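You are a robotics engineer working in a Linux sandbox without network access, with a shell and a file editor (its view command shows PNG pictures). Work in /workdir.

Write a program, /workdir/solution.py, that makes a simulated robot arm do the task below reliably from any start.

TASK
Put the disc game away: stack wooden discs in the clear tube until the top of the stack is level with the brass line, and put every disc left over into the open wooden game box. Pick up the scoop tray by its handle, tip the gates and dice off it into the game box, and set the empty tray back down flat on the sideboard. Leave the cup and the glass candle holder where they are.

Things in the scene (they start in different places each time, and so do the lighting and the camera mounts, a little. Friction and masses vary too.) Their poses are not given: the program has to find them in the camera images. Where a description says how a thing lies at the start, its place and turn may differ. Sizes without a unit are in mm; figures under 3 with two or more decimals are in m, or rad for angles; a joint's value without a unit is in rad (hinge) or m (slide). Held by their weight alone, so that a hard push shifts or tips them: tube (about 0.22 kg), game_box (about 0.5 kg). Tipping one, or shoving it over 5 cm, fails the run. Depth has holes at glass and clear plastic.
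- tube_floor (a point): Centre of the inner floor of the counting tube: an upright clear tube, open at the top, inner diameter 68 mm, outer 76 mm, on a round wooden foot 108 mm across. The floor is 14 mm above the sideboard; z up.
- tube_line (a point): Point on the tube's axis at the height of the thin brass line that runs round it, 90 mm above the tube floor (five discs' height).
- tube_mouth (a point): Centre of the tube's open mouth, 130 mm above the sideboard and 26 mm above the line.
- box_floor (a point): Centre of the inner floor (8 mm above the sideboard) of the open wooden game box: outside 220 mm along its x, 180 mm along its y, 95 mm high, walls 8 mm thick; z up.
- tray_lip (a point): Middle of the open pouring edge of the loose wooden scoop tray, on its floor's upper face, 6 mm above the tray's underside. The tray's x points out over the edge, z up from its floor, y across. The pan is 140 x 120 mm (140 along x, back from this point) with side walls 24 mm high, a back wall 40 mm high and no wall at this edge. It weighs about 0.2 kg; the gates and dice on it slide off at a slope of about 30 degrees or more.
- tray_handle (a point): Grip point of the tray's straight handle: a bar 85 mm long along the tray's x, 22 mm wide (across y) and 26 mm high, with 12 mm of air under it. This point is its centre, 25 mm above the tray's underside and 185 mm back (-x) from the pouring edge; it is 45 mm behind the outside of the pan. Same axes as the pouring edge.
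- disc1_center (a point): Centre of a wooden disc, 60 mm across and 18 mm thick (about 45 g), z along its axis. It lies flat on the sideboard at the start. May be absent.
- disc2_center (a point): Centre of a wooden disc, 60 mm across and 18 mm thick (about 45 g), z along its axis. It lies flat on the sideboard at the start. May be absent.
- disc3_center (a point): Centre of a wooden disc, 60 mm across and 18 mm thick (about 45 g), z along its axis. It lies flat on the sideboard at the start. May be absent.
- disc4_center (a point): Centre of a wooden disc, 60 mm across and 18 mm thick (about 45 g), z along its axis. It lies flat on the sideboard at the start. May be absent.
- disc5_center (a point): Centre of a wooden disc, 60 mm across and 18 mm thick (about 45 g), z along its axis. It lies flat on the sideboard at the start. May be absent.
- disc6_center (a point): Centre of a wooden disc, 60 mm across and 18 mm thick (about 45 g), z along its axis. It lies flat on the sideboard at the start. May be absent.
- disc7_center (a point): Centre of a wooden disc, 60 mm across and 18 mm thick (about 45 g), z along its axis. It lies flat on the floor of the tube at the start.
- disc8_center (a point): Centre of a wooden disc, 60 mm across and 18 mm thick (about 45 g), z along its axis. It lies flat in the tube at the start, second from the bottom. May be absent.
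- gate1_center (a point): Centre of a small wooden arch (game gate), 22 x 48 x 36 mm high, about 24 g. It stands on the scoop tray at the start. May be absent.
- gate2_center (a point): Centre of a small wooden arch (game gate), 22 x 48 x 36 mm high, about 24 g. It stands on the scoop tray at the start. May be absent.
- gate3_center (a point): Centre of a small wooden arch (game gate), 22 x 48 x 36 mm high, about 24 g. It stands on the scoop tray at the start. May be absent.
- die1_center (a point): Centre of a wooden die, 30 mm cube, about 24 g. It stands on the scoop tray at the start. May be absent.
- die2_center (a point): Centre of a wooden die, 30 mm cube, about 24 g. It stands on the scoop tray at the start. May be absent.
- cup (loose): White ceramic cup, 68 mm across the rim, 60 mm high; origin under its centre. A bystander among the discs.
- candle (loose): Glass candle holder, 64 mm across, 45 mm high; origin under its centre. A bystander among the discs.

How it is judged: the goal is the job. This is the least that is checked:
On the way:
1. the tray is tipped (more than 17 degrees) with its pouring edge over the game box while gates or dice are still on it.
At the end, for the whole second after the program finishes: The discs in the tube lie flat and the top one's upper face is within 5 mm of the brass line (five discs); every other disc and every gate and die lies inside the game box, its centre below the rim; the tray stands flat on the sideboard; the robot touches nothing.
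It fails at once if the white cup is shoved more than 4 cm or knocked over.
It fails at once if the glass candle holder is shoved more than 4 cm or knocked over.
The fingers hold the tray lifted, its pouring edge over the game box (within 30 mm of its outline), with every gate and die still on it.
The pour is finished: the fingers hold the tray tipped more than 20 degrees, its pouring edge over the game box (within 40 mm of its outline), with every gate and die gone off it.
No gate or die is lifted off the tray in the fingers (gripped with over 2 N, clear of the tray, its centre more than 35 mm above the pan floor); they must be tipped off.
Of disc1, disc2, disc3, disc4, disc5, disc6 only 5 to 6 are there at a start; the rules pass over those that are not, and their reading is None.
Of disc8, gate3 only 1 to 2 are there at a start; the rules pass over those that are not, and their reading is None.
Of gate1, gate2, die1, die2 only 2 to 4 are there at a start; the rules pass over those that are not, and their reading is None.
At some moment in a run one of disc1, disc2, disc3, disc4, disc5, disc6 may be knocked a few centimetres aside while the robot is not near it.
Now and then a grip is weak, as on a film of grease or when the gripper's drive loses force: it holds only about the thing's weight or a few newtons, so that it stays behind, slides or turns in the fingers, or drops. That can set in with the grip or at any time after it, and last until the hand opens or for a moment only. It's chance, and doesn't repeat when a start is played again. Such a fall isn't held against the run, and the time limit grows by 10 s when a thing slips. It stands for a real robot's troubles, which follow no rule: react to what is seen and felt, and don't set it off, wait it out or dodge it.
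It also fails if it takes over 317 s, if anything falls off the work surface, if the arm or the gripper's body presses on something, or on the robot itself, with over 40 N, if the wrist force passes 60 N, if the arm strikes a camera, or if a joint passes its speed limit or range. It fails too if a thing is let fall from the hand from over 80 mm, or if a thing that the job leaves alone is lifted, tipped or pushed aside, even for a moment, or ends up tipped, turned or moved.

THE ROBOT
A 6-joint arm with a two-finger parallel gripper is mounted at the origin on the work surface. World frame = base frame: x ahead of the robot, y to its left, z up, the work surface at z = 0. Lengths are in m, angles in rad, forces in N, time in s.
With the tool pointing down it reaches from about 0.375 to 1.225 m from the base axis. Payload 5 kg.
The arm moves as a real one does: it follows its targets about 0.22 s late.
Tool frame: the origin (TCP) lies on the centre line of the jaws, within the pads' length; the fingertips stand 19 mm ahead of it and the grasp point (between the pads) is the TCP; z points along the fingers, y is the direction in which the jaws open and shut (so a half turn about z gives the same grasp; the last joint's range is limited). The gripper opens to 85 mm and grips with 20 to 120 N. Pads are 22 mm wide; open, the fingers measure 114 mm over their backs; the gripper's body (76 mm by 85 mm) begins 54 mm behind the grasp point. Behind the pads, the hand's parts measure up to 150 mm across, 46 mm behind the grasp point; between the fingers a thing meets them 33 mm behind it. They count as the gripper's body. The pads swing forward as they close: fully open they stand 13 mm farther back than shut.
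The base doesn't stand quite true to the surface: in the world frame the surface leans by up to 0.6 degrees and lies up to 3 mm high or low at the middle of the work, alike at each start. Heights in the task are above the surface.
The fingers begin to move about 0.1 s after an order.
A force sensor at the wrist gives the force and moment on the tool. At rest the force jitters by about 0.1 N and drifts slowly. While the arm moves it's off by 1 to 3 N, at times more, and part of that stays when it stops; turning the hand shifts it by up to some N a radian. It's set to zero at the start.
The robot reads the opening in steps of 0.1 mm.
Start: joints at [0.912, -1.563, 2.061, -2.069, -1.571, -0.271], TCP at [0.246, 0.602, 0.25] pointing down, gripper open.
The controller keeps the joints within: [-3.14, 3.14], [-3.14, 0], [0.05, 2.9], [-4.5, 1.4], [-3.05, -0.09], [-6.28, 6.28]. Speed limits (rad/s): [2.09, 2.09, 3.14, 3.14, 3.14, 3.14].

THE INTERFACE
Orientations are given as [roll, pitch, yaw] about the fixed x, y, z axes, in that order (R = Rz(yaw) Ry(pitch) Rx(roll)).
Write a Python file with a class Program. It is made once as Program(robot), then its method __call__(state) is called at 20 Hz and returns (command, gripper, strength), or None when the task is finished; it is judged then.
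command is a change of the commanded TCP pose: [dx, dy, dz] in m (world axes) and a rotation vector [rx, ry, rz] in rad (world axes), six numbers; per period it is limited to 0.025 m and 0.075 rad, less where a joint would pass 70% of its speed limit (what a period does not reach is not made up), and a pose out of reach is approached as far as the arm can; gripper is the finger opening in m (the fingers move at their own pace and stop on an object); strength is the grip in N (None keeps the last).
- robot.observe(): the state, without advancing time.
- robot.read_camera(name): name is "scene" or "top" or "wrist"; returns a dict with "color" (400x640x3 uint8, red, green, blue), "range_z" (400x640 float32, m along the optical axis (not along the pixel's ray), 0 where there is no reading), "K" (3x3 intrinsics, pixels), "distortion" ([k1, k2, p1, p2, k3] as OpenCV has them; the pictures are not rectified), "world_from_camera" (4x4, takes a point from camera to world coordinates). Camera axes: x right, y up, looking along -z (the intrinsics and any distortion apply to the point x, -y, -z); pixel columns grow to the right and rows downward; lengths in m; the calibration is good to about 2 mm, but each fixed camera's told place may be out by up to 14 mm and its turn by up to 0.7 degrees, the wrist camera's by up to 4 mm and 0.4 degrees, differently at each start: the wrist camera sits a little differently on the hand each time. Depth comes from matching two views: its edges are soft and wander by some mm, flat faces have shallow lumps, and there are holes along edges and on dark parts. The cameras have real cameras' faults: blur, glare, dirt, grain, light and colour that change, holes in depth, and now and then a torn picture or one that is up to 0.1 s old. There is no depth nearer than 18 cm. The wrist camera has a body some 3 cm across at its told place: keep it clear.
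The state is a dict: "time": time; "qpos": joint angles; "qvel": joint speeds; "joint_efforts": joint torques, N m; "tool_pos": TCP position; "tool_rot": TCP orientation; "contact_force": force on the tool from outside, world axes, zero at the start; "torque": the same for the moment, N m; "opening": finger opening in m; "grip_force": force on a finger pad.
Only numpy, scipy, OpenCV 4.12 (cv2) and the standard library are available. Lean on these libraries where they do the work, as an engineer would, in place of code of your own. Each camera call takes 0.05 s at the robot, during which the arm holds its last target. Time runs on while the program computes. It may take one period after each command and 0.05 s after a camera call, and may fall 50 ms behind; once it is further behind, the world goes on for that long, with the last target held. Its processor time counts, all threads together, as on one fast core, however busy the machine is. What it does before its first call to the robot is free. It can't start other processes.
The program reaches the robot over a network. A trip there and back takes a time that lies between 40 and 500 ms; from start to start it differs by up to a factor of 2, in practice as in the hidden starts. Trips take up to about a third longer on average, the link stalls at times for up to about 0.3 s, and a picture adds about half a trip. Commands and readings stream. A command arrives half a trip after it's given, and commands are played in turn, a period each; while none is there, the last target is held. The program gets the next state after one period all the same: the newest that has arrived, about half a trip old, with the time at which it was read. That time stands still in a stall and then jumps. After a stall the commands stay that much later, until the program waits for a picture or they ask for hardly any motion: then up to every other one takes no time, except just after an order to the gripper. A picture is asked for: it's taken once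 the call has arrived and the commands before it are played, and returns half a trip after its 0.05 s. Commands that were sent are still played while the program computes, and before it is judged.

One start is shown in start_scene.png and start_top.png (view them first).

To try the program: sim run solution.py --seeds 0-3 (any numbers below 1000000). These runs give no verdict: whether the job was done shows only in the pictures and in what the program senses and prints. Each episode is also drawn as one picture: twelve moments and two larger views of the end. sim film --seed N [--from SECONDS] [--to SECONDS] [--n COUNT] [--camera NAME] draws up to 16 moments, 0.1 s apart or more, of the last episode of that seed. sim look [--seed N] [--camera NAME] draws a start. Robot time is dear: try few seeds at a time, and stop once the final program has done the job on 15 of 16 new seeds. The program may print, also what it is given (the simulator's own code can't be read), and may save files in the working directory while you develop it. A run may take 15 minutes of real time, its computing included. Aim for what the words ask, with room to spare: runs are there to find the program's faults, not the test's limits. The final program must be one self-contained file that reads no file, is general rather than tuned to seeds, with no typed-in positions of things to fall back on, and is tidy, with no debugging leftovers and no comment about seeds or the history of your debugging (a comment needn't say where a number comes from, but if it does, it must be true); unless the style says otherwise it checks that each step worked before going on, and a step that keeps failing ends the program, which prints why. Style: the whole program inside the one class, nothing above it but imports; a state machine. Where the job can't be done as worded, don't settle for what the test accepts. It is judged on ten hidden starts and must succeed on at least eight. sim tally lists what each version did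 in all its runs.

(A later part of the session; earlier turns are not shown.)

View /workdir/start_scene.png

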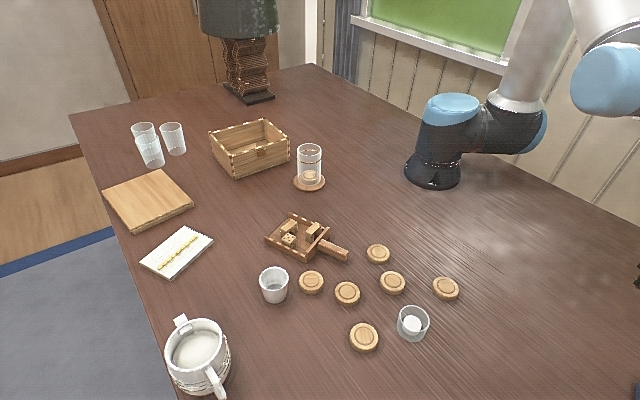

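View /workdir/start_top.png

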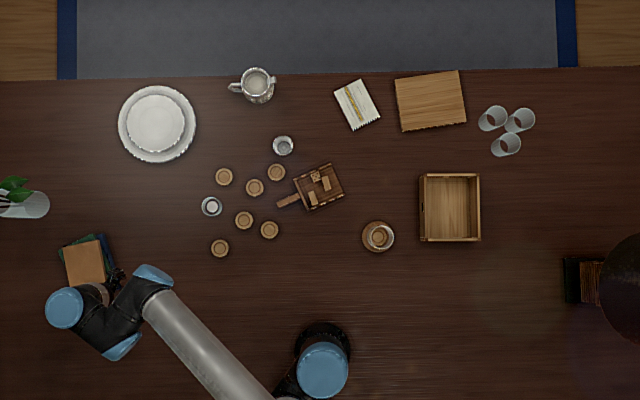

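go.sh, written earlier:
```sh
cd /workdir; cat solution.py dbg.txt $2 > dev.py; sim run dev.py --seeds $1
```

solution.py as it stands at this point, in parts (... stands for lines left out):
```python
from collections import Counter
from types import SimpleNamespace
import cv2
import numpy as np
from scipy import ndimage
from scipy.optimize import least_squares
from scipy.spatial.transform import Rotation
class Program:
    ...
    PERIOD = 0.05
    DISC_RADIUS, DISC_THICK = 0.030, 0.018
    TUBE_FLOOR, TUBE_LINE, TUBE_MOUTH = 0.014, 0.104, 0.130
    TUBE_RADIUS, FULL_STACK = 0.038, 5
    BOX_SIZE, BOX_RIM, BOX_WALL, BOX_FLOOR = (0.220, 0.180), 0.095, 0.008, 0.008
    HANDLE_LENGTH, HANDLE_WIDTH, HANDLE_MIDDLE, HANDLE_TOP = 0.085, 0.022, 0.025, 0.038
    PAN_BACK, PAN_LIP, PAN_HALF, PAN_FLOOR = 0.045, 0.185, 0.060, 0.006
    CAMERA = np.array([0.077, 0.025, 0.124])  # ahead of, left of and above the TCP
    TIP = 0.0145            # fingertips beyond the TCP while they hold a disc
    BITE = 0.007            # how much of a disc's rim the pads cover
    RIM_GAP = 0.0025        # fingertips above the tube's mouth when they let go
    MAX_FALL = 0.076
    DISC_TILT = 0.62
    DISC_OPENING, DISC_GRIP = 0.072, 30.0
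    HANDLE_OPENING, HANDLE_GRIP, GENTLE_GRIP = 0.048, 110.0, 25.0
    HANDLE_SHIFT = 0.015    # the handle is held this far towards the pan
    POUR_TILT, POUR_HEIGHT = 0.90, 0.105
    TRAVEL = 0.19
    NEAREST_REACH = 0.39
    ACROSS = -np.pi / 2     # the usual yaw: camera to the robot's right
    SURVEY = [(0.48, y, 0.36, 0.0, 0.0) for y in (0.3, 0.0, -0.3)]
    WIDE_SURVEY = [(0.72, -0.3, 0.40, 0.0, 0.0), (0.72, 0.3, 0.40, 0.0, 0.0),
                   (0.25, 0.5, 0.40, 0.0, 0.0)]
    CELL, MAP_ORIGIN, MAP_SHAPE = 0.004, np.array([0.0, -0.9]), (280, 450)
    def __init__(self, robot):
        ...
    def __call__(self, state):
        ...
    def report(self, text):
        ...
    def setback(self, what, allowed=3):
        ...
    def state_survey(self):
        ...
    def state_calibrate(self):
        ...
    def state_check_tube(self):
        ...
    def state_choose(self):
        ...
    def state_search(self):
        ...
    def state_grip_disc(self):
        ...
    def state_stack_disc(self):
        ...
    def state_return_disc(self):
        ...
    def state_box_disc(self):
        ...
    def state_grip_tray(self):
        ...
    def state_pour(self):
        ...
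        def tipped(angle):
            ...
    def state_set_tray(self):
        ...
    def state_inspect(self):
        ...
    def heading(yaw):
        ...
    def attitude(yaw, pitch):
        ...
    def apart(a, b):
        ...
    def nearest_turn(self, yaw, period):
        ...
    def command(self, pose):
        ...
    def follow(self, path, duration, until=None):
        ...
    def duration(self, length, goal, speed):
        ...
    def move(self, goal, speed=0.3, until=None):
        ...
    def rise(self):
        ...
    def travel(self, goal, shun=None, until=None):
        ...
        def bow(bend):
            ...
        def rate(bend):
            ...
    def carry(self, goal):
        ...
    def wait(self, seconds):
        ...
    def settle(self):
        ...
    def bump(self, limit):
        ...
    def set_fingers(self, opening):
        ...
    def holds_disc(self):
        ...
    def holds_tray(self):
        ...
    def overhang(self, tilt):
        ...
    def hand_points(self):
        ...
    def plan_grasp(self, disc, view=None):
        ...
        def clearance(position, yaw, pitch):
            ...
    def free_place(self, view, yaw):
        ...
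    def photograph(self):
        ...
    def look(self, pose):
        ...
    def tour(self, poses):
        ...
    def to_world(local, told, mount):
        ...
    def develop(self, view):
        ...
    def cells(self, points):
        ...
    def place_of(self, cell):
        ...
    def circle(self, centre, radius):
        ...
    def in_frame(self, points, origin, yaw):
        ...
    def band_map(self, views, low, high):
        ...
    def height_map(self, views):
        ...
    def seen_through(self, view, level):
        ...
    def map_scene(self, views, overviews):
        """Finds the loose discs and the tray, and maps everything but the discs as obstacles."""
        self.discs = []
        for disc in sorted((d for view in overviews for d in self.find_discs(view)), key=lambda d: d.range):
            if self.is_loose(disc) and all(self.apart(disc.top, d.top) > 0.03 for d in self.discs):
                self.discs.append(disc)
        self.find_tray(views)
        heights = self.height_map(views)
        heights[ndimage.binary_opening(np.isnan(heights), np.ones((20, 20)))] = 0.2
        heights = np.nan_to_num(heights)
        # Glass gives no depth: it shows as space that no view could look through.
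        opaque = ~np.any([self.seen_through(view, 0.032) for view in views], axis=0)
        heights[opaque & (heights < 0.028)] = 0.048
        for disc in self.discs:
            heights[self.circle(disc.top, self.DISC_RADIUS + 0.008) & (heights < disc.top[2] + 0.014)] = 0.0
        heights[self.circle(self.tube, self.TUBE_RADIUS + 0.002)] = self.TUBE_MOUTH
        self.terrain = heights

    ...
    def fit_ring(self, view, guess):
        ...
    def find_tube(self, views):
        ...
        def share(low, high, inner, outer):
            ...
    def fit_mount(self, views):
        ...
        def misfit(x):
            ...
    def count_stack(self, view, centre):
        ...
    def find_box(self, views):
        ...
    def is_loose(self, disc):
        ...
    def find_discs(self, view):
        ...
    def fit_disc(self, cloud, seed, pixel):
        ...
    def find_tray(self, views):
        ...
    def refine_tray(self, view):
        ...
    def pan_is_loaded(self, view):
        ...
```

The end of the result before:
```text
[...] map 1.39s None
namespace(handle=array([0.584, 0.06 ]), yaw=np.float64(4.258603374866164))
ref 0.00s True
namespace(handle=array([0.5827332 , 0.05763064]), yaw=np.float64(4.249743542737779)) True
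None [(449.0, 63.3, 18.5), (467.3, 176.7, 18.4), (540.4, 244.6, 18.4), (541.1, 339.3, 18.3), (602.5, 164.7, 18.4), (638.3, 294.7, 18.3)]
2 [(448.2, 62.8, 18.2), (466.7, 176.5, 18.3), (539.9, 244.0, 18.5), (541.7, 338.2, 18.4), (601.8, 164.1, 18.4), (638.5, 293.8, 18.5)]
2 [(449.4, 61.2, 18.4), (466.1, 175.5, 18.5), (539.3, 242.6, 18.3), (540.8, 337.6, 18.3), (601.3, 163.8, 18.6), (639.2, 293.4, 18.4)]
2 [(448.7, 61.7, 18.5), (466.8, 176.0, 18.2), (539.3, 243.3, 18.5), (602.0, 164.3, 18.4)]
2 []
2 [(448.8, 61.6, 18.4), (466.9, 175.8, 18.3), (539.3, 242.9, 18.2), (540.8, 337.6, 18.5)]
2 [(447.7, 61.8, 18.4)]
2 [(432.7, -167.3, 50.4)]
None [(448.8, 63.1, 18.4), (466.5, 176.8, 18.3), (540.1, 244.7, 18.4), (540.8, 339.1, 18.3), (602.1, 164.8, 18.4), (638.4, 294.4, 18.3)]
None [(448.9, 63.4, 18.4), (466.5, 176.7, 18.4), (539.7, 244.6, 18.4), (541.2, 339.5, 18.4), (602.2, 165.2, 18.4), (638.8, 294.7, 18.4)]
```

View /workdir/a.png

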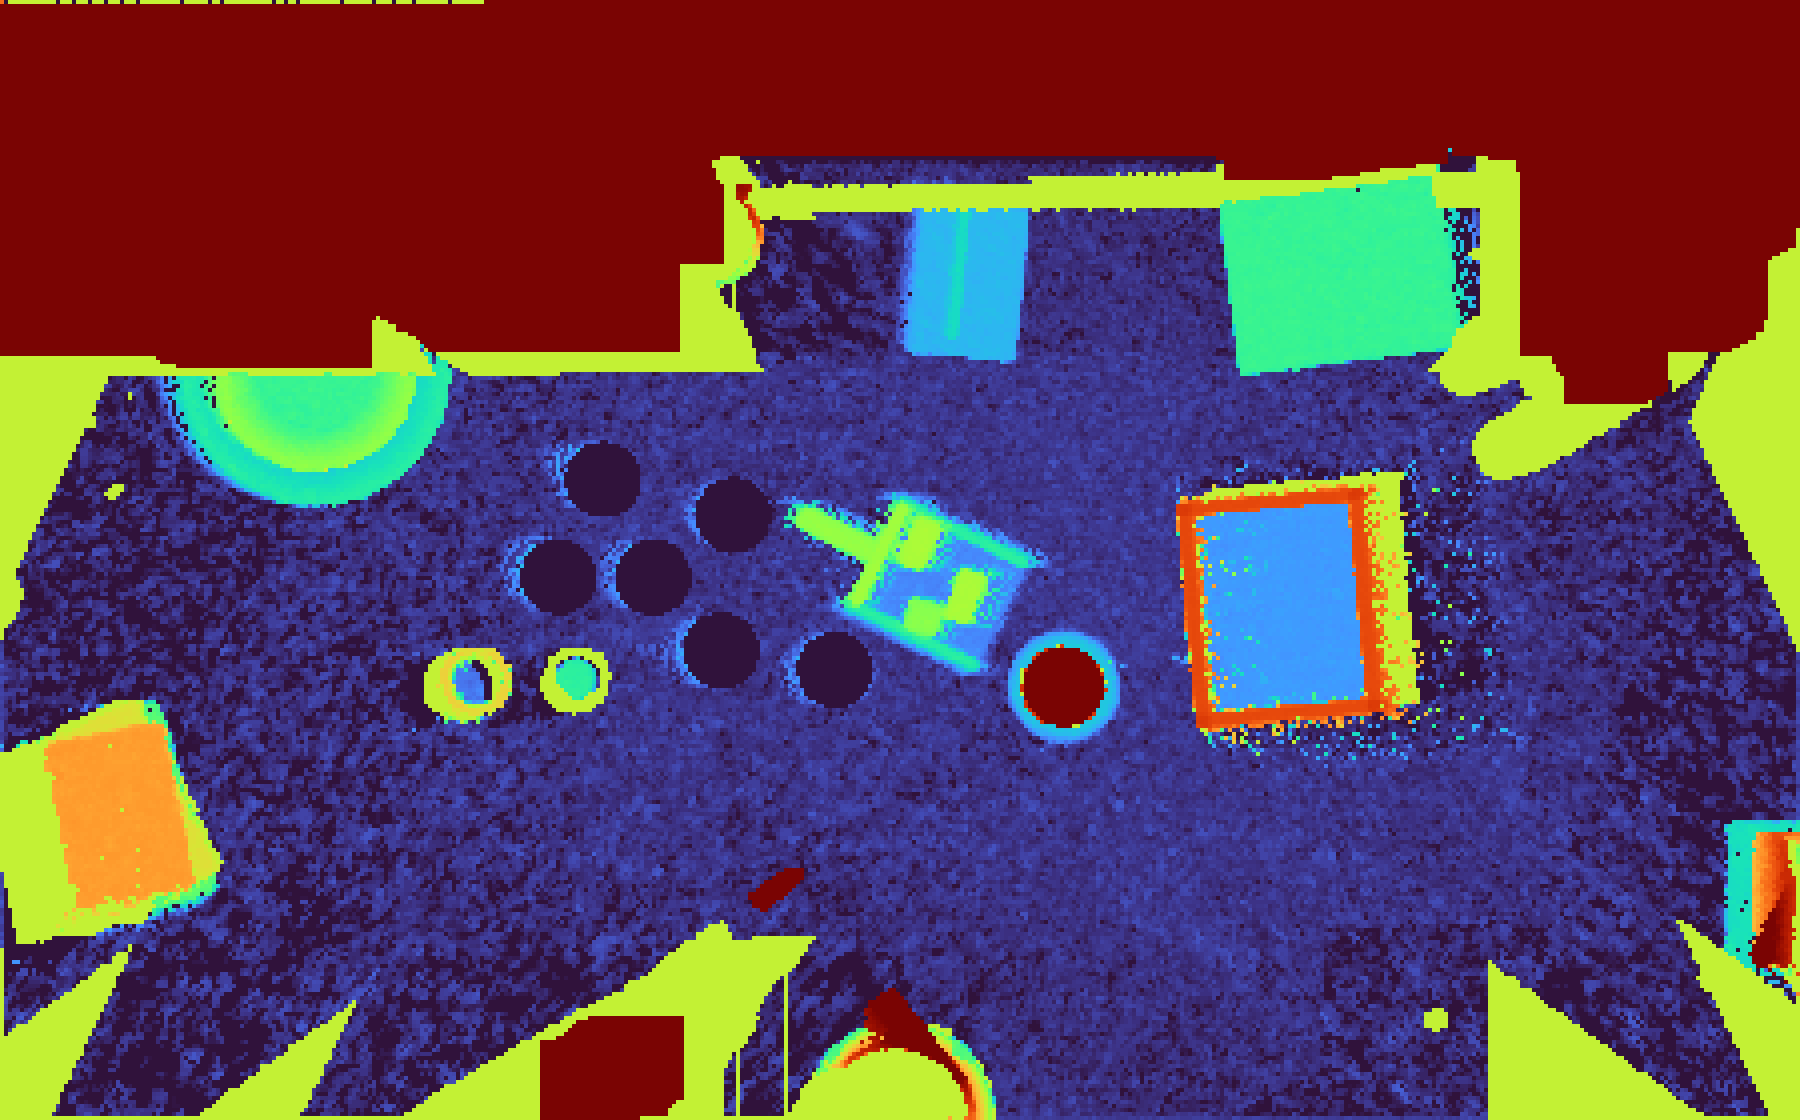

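```bash
cd /workdir; sed -i 's/(heights < 0.028)\] = 0.048/(heights < 0.028)] = 0.06/' solution.py; time bash go.sh 11
```

```text
seed 11: ran (133.97 s, 2.28 s of it while the program computed)
  peaks (forces smoothed over 0.04 s; joint_speed as a share of its limit): {'wrist_N': 9.97, 'joint_speed': 0.44}
  printed:
    TAG 0
      18.5 s  5 discs on the sideboard
       mount [ 1.9  3.1  7.8 -0.8  1.6  0.1 -1.9  2.4] surf [ 6.78 -2.9  -7.2 ] z(.4,0)=-4.49 tube [ 0.4361 -0.0469] namespace(centre=array([ 0.52283029, -0.30680812]), yaw=np.float64(0.08287743283932392)) namespace(handle=array([0.676, 0.04 ]), yaw=np.float64(4.817108735504349))
      22.5 s  1 in the tube
       30.0 stack_disc [ 0.663  0.177  0.023 -1.963 -0.62 ] clr 0.020 open 0.0582 tube [ 0.436  -0.0466]
      37.6 s  2 in the tube
       44.0 stack_disc [ 0.594  0.069  0.026 -2.356  0.   ] clr 0.022 open 0.0582 tube [ 0.4362 -0.0463]
      51.3 s  3 in the tube
       58.5 stack_disc [ 0.626  0.356  0.026 -1.833  0.   ] clr 0.020 open 0.0582 tube [ 0.4362 -0.0462]
      66.0 s  4 in the tube
       72.3 stack_disc [ 0.538  0.173  0.026 -1.047  0.   ] clr 0.018 open 0.0582 tube [ 0.4362 -0.0462]
      79.8 s  5 in the tube
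      82.7 s  a disc needs another approach
       89.6 box_disc [ 0.638  0.273  0.026 -1.178  0.   ] clr 0.027 open 0.0582 tube [ 0.4362 -0.0463]
      98.0 s  a disc is in the box
     121.2 s  the tray is empty and stands flat
     132.3 s  5 in the tube
     132.3 s  the game is put away
seed 11 drawn, picture: /workdir/pics/film_16_11.png
1 run

real	4m4.421s
user	0m0.054s
sys	0m0.015s
```

View /workdir/pics/film_16_11.png

```bash
cd /workdir; sim film --seed 11 --from 32.8 --to 36 --n 16 --camera scene;  sim film --seed 11 --from 103 --to 119 --n 16 --camera wrist; cat > l.py <<'E'
import pickle,sys,numpy as np
from scipy.spatial.transform import Rotation as R
L=pickle.load(open('r/%s/log.pk'%sys.argv[1],'rb'));a,b=map(float,sys.argv[2:4]);k=int(sys.argv[4])
np.set_printoptions(suppress=True,linewidth=200)
for s in [s for s in L if a<=s['time']<=b][::k]:
    r=R.from_euler('xyz',s['tool_rot']).inv()
    print('%.2f'%s['time'],s['state'],(s['tool_pos']*1e3).round(1),'p%.2f'%s['pose'][4],'F',s['contact_force'].round(1),'Mt',r.apply(s['torque']).round(3),'o %.1f g %.0f'%(s['opening']*1e3,s['grip_force']))
E
python3 l.py 0 27 36 4; python3 l.py 0 101 120 5
```

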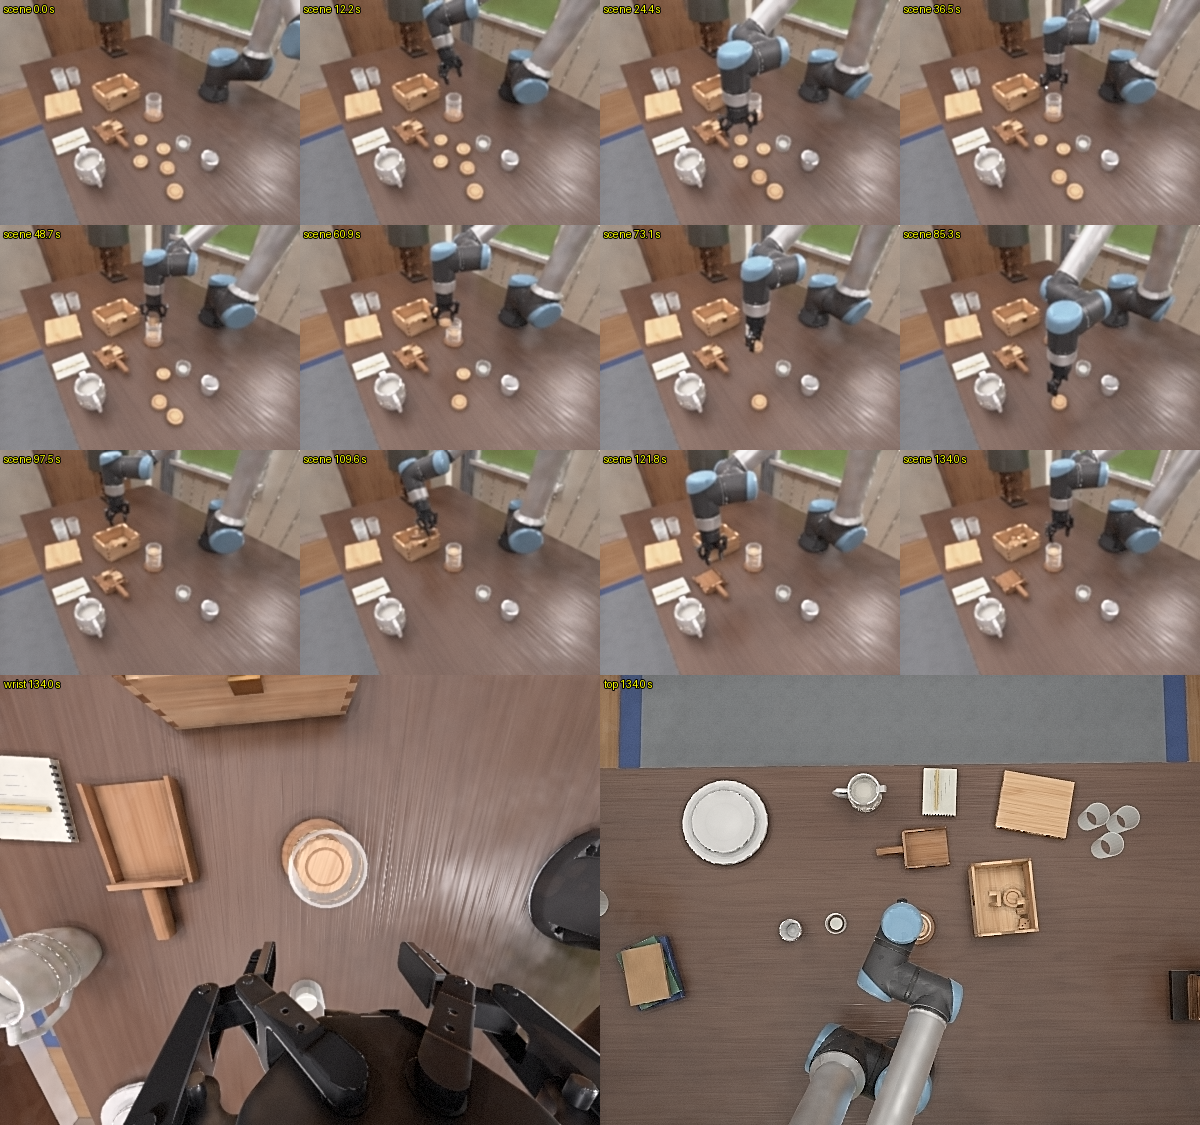

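```text
picture: /workdir/pics/part_0_11.png
picture: /workdir/pics/part_1_11.png
27.03 grip_disc [663.3 177.5 109. ] p-0.62 F [ 1.7  5.2 -1.1] Mt [ 0.002 -1.071 -0.004] o 72.0 g 0
27.23 grip_disc [663.4 177.5  82.2] p-0.62 F [ 1.7  4.4 -1.8] Mt [ 0.005 -1.135 -0.011] o 72.0 g 0
27.43 grip_disc [663.  177.4  52.1] p-0.62 F [ 1.2  5.9 -3. ] Mt [ 0.027 -1.232 -0.006] o 72.0 g 0
27.63 grip_disc [663.  177.4  40.3] p-0.62 F [ 1.5  4.  -1.4] Mt [ 0.018 -1.147 -0.024] o 72.0 g 0
27.83 grip_disc [663.1 177.4  32.6] p-0.62 F [ 0.6  4.9 -1.2] Mt [ 0.01  -1.153 -0.011] o 72.0 g 0
28.02 grip_disc [663.  177.4  24.7] p-0.62 F [ 0.8  6.2 -2.1] Mt [-0.    -1.18  -0.019] o 72.0 g 0
28.19 grip_disc [663.  177.4  21. ] p-0.62 F [ 1.1  5.5 -1.6] Mt [ 0.017 -1.15  -0.025] o 72.0 g 0
28.43 grip_disc [663.  177.4  20. ] p-0.62 F [ 1.2  5.5 -1.5] Mt [-0.    -1.146 -0.013] o 72.0 g 0
28.62 grip_disc [663.  177.4  19.9] p-0.62 F [ 1.   5.5 -1.8] Mt [ 0.004 -1.151 -0.004] o 67.4 g 0
28.82 grip_disc [663.3 177.4  20.2] p-0.62 F [0.5 6.2 4.3] Mt [-0.309 -0.298 -0.047] o 58.3 g 31
29.03 grip_disc [663.3 177.4  20.2] p-0.62 F [0.5 6.3 4. ] Mt [-0.303 -0.309 -0.036] o 58.3 g 31
29.23 grip_disc [663.  177.4  20.6] p-0.62 F [ 1.5  5.5 -2.4] Mt [ 0.013 -1.276 -0.011] o 58.2 g 32
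29.43 grip_disc [663.  177.4  29.8] p-0.62 F [ 1.8  5.3 -3. ] Mt [-0.    -1.234 -0.023] o 58.2 g 32
29.63 grip_disc [662.9 177.4  41.5] p-0.62 F [ 1.7  6.1 -4.2] Mt [ 0.028 -1.309 -0.012] o 58.2 g 32
29.82 grip_disc [663.  177.4  68.8] p-0.62 F [ 2.   7.  -2.4] Mt [ 0.013 -1.32  -0.025] o 58.2 g 32
30.03 stack_disc [663.7 177.5 123.9] p-0.62 F [ 0.6  5.8 -1.3] Mt [ 0.005 -1.213 -0.006] o 58.2 g 32
30.23 stack_disc [663.8 177.6 167.3] p-0.59 F [ 0.6  5.3 -1.4] Mt [ 0.002 -1.101 -0.015] o 58.2 g 32
30.43 stack_disc [659.3 177.9 184. ] p-0.54 F [ 1.8  6.  -1.8] Mt [ 0.114 -1.219 -0.011] o 58.2 g 32
30.62 stack_disc [638.9 178.9 186.2] p-0.47 F [ 1.8  6.6 -3.7] Mt [ 0.092 -1.227 -0.014] o 58.2 g 32
30.82 stack_disc [601.5 178.2 186.6] p-0.38 F [ 0.9  5.2 -0.9] Mt [ 0.045 -1.144 -0.009] o 58.2 g 32
31.02 stack_disc [558.1 171.1 186.7] p-0.29 F [ 2.1  4.1 -1.2] Mt [-0.019 -1.006 -0.017] o 58.2 g 32
31.23 stack_disc [510.5 151.1 186.7] p-0.20 F [ 1.1  7.1 -1.3] Mt [-0.054 -0.824 -0.005] o 58.2 g 32
31.43 stack_disc [476.3 121.5 186.5] p-0.11 F [ 0.7  4.1 -1.6] Mt [-0.084 -0.626 -0.009] o 58.2 g 32
31.62 stack_disc [453.1  82.7 186.2] p-0.05 F [0.7 4.7 0.4] Mt [-0.059 -0.392 -0.012] o 58.2 g 32
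31.83 stack_disc [439.7  33.8 185.8] p-0.01 F [-0.8  5.   0.7] Mt [-0.026 -0.176  0.001] o 58.2 g 32
32.03 stack_disc [436.2  -7.6 185.7] p0.00 F [ 0.1  4.3 -1.2] Mt [ 0.011 -0.008 -0.007] o 58.2 g 32
32.23 stack_disc [436.2 -35.2 185.8] p0.00 F [-0.7  1.8  0.6] Mt [ 0.055  0.133 -0.002] o 58.2 g 32
32.42 stack_disc [436.4 -43.8 185.9] p0.00 F [ 0.7  3.1 -0.6] Mt [0.02  0.053 0.001] o 58.2 g 32
32.63 stack_disc [436.4 -45.3 185.8] p0.00 F [ 0.6  3.6 -0.3] Mt [0.017 0.012 0.001] o 58.2 g 32
32.82 stack_disc [436.4 -45.5 185.8] p0.00 F [ 0.5  3.7 -0.4] Mt [0.007 0.019 0.001] o 58.2 g 32
33.02 stack_disc [436.6 -45.6 181.8] p0.00 F [0.1 3.2 0.5] Mt [ 0.009  0.014 -0.01 ] o 58.2 g 32
33.22 stack_disc [436.4 -45.5 174.3] p0.00 F [ 0.4  4.  -0.4] Mt [ 0.013  0.002 -0.002] o 58.2 g 32
33.43 stack_disc [436.4 -45.5 172.5] p0.00 F [ 0.6  3.5 -0.3] Mt [ 0.01   0.014 -0.005] o 58.2 g 32
33.63 stack_disc [436.4 -45.5 172.3] p0.00 F [ 0.7  3.5 -0.3] Mt [ 0.008  0.01  -0.001] o 58.2 g 32
33.82 stack_disc [436.4 -45.6 171.9] p0.00 F [ 0.7  3.5 -0.4] Mt [ 0.005  0.023 -0.003] o 58.2 g 32
34.00 stack_disc [436.4 -45.5 170.1] p0.00 F [ 0.8  3.6 -0.1] Mt [0.014 0.011 0.001] o 58.2 g 32
34.23 stack_disc [436.4 -45.6 165.4] p0.00 F [ 0.   3.1 -0.1] Mt [-0.005  0.014 -0.002] o 58.2 g 32
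34.44 stack_disc [436.4 -45.6 159.8] p0.00 F [ 0.3  4.  -0.3] Mt [-0.001  0.013 -0.005] o 58.2 g 32
34.62 stack_disc [436.4 -45.5 154.6] p0.00 F [ 0.2  3.9 -0.1] Mt [0.    0.025 0.002] o 58.2 g 32
34.73 stack_disc [436.4 -45.5 151.8] p0.00 F [ 0.5  4.1 -0.8] Mt [0.01  0.005 0.009] o 58.2 g 32
35.03 stack_disc [436.4 -45.5 145.4] p0.00 F [ 0.5  3.6 -0.5] Mt [ 0.015  0.023 -0.001] o 58.2 g 32
35.23 stack_disc [436.4 -45.5 144. ] p0.00 F [ 0.5  4.1 -0.4] Mt [ 0.001  0.014 -0.011] o 58.2 g 32
35.43 stack_disc [436.4 -45.5 143. ] p0.00 F [ 0.5  3.8 -0.2] Mt [-0.008  0.024 -0.018] o 58.2 g 32
35.62 stack_disc [436.4 -45.5 142.9] p0.00 F [ 0.5  3.7 -0.2] Mt [ 0.008  0.005 -0.001] o 58.2 g 32
35.83 stack_disc [436.4 -45.5 142.9] p0.00 F [0.7 3.7 0. ] Mt [-0.001  0.018  0.009] o 72.0 g 0
101.00 grip_tray [672.9  69.8 187.1] p0.00 F [-0.6  3.4  0.3] Mt [ 0.017  0.016 -0.002] o 48.0 g 0
101.23 grip_tray [673.3  65.2 187.1] p0.00 F [-1.   4.3  0.4] Mt [ 0.015 -0.138 -0.011] o 48.0 g 0
101.48 grip_tray [676.7  34.2 187.3] p0.00 F [0.4 1.4 1.1] Mt [-0.001  0.128 -0.004] o 48.0 g 0
101.74 grip_tray [678.2  21.  179.3] p0.00 F [0.7 3.  1.2] Mt [ 0.002  0.038 -0.011] o 48.0 g 0
102.00 grip_tray [678.4  19.7 144.1] p0.00 F [-0.8  3.8 -0.4] Mt [-0.001  0.006 -0.015] o 48.0 g 0
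102.24 grip_tray [678.4  19.6 100.1] p0.00 F [-0.3  2.7 -0.2] Mt [-0.004  0.018 -0.022] o 48.0 g 0
102.50 grip_tray [678.   19.7  65.8] p0.00 F [-0.6  3.6 -0.5] Mt [ 0.009  0.024 -0.026] o 48.0 g 0
102.75 grip_tray [678.1  19.7  55.2] p0.00 F [-0.8  3.2  1.1] Mt [ 0.011  0.02  -0.013] o 48.0 g 0
103.00 grip_tray [678.1  19.7  43.7] p0.00 F [-0.4  3.4  0.7] Mt [ 0.023  0.026 -0.02 ] o 48.0 g 0
103.26 grip_tray [678.   19.7  30.1] p0.00 F [-1.   3.3  0.2] Mt [-0.002  0.036  0.012] o 48.0 g 0
103.49 grip_tray [677.9  19.7  23.5] p0.00 F [-0.3  3.5  0.3] Mt [0.005 0.026 0.003] o 48.0 g 0
103.75 grip_tray [678.   19.7  22.4] p0.00 F [-0.6  3.7  0.3] Mt [-0.005  0.019 -0.   ] o 48.0 g 0
103.99 grip_tray [678.   19.7  22.3] p0.00 F [-0.6  3.7  0.4] Mt [-0.     0.025 -0.009] o 37.2 g 0
104.23 grip_tray [678.2  19.7  22.6] p0.00 F [-2.   3.1  4.4] Mt [-0.103  0.065  0.046] o 20.6 g 107
104.49 grip_tray [678.2  19.6  22.5] p0.00 F [-2.   3.1  4.3] Mt [-0.108  0.127  0.036] o 20.6 g 107
104.75 grip_tray [677.7  19.8  24.5] p0.00 F [-0.4  3.  -3.4] Mt [ 0.07  -0.168 -0.038] o 20.6 g 108
104.99 grip_tray [677.9  19.8  33.9] p0.00 F [-0.4  3.7 -2.3] Mt [ 0.014 -0.155 -0.029] o 20.6 g 108
105.24 grip_tray [677.9  19.8  36.9] p0.00 F [ 0.2  3.8 -2.7] Mt [ 0.059 -0.152 -0.033] o 20.6 g 108
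105.48 pour [677.8  19.8  37.1] p0.00 F [-0.3  3.5 -2.5] Mt [ 0.03  -0.166 -0.024] o 20.6 g 108
105.74 pour [677.7  19.8  38.7] p0.00 F [-0.5  3.5 -2.9] Mt [-0.012 -0.171 -0.003] o 20.6 g 108
106.00 pour [677.8  19.7  62.1] p0.00 F [-0.7  4.3 -2.7] Mt [-0.016 -0.186  0.007] o 20.6 g 108
106.22 pour [678.2  19.7 101.2] p0.00 F [-0.9  3.3 -1.5] Mt [ 0.01  -0.188  0.01 ] o 20.6 g 108
106.49 pour [678.3  19.7 147.6] p0.00 F [-1.2  3.3 -2.7] Mt [ 0.057 -0.149 -0.024] o 20.6 g 108
106.75 pour [676.6  18.6 167.6] p0.00 F [ 0.3  3.4 -1.8] Mt [ 0.168 -0.226 -0.049] o 20.6 g 108
106.96 pour [662.3   7.6 169.8] p0.00 F [ 0.5  3.3 -2. ] Mt [ 0.178 -0.238 -0.042] o 20.6 g 108
107.25 pour [618.3 -26.9 170.1] p0.00 F [-0.8  5.2 -3.5] Mt [ 0.032 -0.2   -0.003] o 20.6 g 108
107.50 pour [571.  -63.6 170. ] p0.00 F [-1.5  5.1 -2.6] Mt [ 0.014 -0.142  0.003] o 20.6 g 108
107.75 pour [530.2 -94.8 169.7] p0.00 F [-1.4  3.2 -3.5] Mt [-0.047 -0.078 -0.034] o 20.6 g 108
107.99 pour [ 510.2 -109.7  169.4] p0.03 F [-0.9  3.5 -2.8] Mt [-0.094 -0.137  0.022] o 20.6 g 108
108.24 pour [ 506.8 -112.4  171.8] p0.09 F [-1.4  4.1 -1.8] Mt [-0.014 -0.141  0.001] o 20.6 g 108
108.50 pour [ 506.7 -113.8  177.5] p0.18 F [ 0.4  3.9 -2.4] Mt [ 0.018 -0.019  0.001] o 20.6 g 108
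108.75 pour [ 506.8 -116.3  181.1] p0.27 F [-0.2  2.8 -1.6] Mt [ 0.013  0.173 -0.023] o 20.6 g 108
108.99 pour [ 507.1 -120.5  184.7] p0.38 F [ 0.4  3.1 -2.1] Mt [ 0.018  0.441 -0.028] o 20.6 g 108
109.22 pour [ 507.7 -126.4  188.2] p0.49 F [-0.2  1.6 -2.5] Mt [ 0.006  0.693 -0.028] o 20.6 g 108
109.47 pour [ 508.3 -134.7  191.8] p0.60 F [-0.3  1.6 -2.6] Mt [ 0.04   0.999 -0.038] o 20.6 g 108
109.73 pour [ 509.1 -144.   202.2] p0.71 F [-0.1  2.  -1.6] Mt [ 0.029  1.198 -0.015] o 20.6 g 108
110.00 pour [ 510.1 -155.4  215.9] p0.79 F [-0.2  0.3 -2.1] Mt [ 0.011  1.397 -0.006] o 20.5 g 113
110.22 pour [ 511.1 -166.   226.7] p0.86 F [-0.8  0.8  0.8] Mt [0.021 1.639 0.008] o 20.5 g 113
110.49 pour [ 512.  -177.5  236.6] p0.89 F [ 0.5  0.3 -2.5] Mt [0.003 1.826 0.01 ] o 20.5 g 113
110.75 pour [ 512.6 -184.1  241.7] p0.90 F [-0.2  0.2 -2.2] Mt [ 0.004  1.892 -0.01 ] o 20.5 g 113
111.00 pour [ 513.  -189.3  245.3] p0.90 F [ 0.  -0.3 -1.5] Mt [0.011 1.97  0.02 ] o 20.5 g 113
111.25 pour [ 513.2 -191.2  246.5] p0.90 F [-0.1 -0.5 -1.8] Mt [0.021 1.99  0.   ] o 20.5 g 113
111.48 pour [ 513.2 -191.4  246.7] p0.90 F [-0.1 -0.2 -1.8] Mt [0.005 2.    0.001] o 20.5 g 113
111.75 pour [ 513.2 -191.4  246.7] p0.89 F [-0.1 -0.3 -2. ] Mt [0.007 1.994 0.005] o 20.5 g 113
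111.99 pour [ 513.2 -191.2  246.5] p0.81 F [-0.2 -0.7 -1.8] Mt [0.017 2.02  0.013] o 20.5 g 113
112.24 pour [ 512.7 -185.7  242.6] p0.67 F [ 0.1 -0.4 -2.3] Mt [0.016 1.964 0.015] o 20.5 g 113
112.49 pour [ 511.5 -171.2  231.1] p0.49 F [ 0.2  0.8 -2. ] Mt [0.019 1.737 0.004] o 20.5 g 113
112.74 pour [ 509.9 -152.1  211.4] p0.30 F [-1.8  0.2 -0.9] Mt [0.018 1.379 0.008] o 20.5 g 113
112.99 pour [ 508.2 -134.3  192.8] p0.14 F [-0.1  1.6 -1.4] Mt [ 0.019  0.94  -0.009] o 20.5 g 113
113.25 pour [ 507.2 -121.5  184.9] p0.03 F [-0.2  2.7 -1.6] Mt [ 0.02  0.48 -0.01] o 20.5 g 113
113.50 pour [ 506.7 -115.   178.9] p0.00 F [-0.1  3.6 -1.6] Mt [ 0.011  0.082 -0.004] o 20.5 g 113
113.74 pour [ 506.6 -112.6  171.4] p0.00 F [-0.2  3.9 -2.2] Mt [-0.013 -0.067 -0.001] o 20.5 g 113
113.99 pour [ 515.8 -105.4  169.6] p0.00 F [-2.   4.2 -1.5] Mt [-0.092 -0.021 -0.015] o 20.5 g 113
114.25 pour [548.9 -80.4 169.8] p0.00 F [-1.   3.6 -0.9] Mt [-0.051 -0.05   0.006] o 20.5 g 113
114.49 pour [593.2 -46.6 170.1] p0.00 F [-0.4  3.6 -2.4] Mt [ 0.011 -0.1   -0.012] o 20.5 g 113
114.74 pour [638.5 -11.5 170.3] p0.00 F [-0.9  2.4 -1.9] Mt [ 0.085 -0.14  -0.015] o 20.5 g 113
114.97 set_tray [667.8  11.6 170.3] p0.00 F [ 0.9  3.9 -1.5] Mt [ 0.116 -0.191 -0.009] o 20.5 g 113
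115.25 set_tray [677.2  19.1 165.8] p0.00 F [-0.1  4.1 -2.4] Mt [ 0.028 -0.114 -0.004] o 20.5 g 113
115.50 set_tray [678.   19.7 145.3] p0.00 F [-0.6  3.2 -1. ] Mt [ 0.02  -0.097 -0.012] o 20.5 g 113
115.76 set_tray [678.1  19.7 111.4] p0.00 F [-0.7  4.  -1.6] Mt [-0.007 -0.088 -0.013] o 20.5 g 113
116.00 set_tray [678.1  19.7  77.4] p0.00 F [-0.   2.8 -1.9] Mt [ 0.002 -0.116 -0.014] o 20.5 g 113
116.25 set_tray [677.9  19.7  49.7] p0.00 F [-0.5  3.2 -1.9] Mt [ 0.012 -0.112 -0.011] o 20.5 g 113
116.50 set_tray [677.8  19.7  38.6] p0.00 F [-0.3  3.3 -1.8] Mt [ 0.004 -0.095 -0.013] o 20.5 g 113
116.73 set_tray [677.9  19.8  37.3] p0.00 F [-0.4  3.4 -1.7] Mt [ 0.004 -0.098 -0.024] o 20.5 g 113
116.97 set_tray [677.8  19.8  37.1] p0.00 F [-0.3  3.6 -1.7] Mt [ 0.027 -0.106 -0.025] o 20.5 g 113
117.23 set_tray [677.9  19.8  35.1] p0.00 F [-0.3  3.4 -1.7] Mt [ 0.006 -0.105 -0.003] o 20.5 g 113
117.49 set_tray [677.9  19.8  31. ] p0.00 F [-0.4  3.6 -1.3] Mt [ 0.013 -0.102 -0.006] o 20.5 g 113
117.72 set_tray [677.9  19.8  26.9] p0.00 F [-0.4  3.8 -0.1] Mt [ 0.015  0.022 -0.002] o 20.5 g 113
118.00 set_tray [678.3  19.6  24.2] p0.00 F [-2.5  5.8  6.5] Mt [-0.007  0.569  0.136] o 20.5 g 114
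118.25 set_tray [678.3  19.7  23.7] p0.00 F [-0.9  5.1  3.7] Mt [ 0.255  0.341 -0.066] o 20.5 g 114
118.50 set_tray [678.3  19.6  23.6] p0.00 F [-1.   5.3  3.9] Mt [ 0.253  0.339 -0.057] o 20.5 g 114
118.75 set_tray [678.3  19.7  23.6] p0.00 F [-0.8  5.1  4.3] Mt [ 0.223  0.343 -0.04 ] o 20.5 g 114
119.00 set_tray [678.2  19.7  23.5] p0.00 F [-0.6  3.7  0.6] Mt [-0.008  0.037 -0.014] o 23.0 g 0
119.23 set_tray [678.   19.7  23.3] p0.00 F [-0.6  3.6  0.7] Mt [ 0.011  0.014 -0.008] o 47.9 g 0
119.49 set_tray [678.   19.7  23.3] p0.00 F [-0.6  3.6  0.4] Mt [ 0.013  0.013 -0.007] o 48.0 g 0
119.75 set_tray [677.8  19.7  26.3] p0.00 F [ 0.2  3.8 -1. ] Mt [-0.004  0.013  0.004] o 48.0 g 0
120.00 set_tray [678.2  19.6  63.8] p0.00 F [-1.3  1.9 -0.7] Mt [-0.003  0.026 -0.007] o 48.0 g 0
```

View /workdir/pics/part_0_11.png

View /workdir/pics/part_1_11.png

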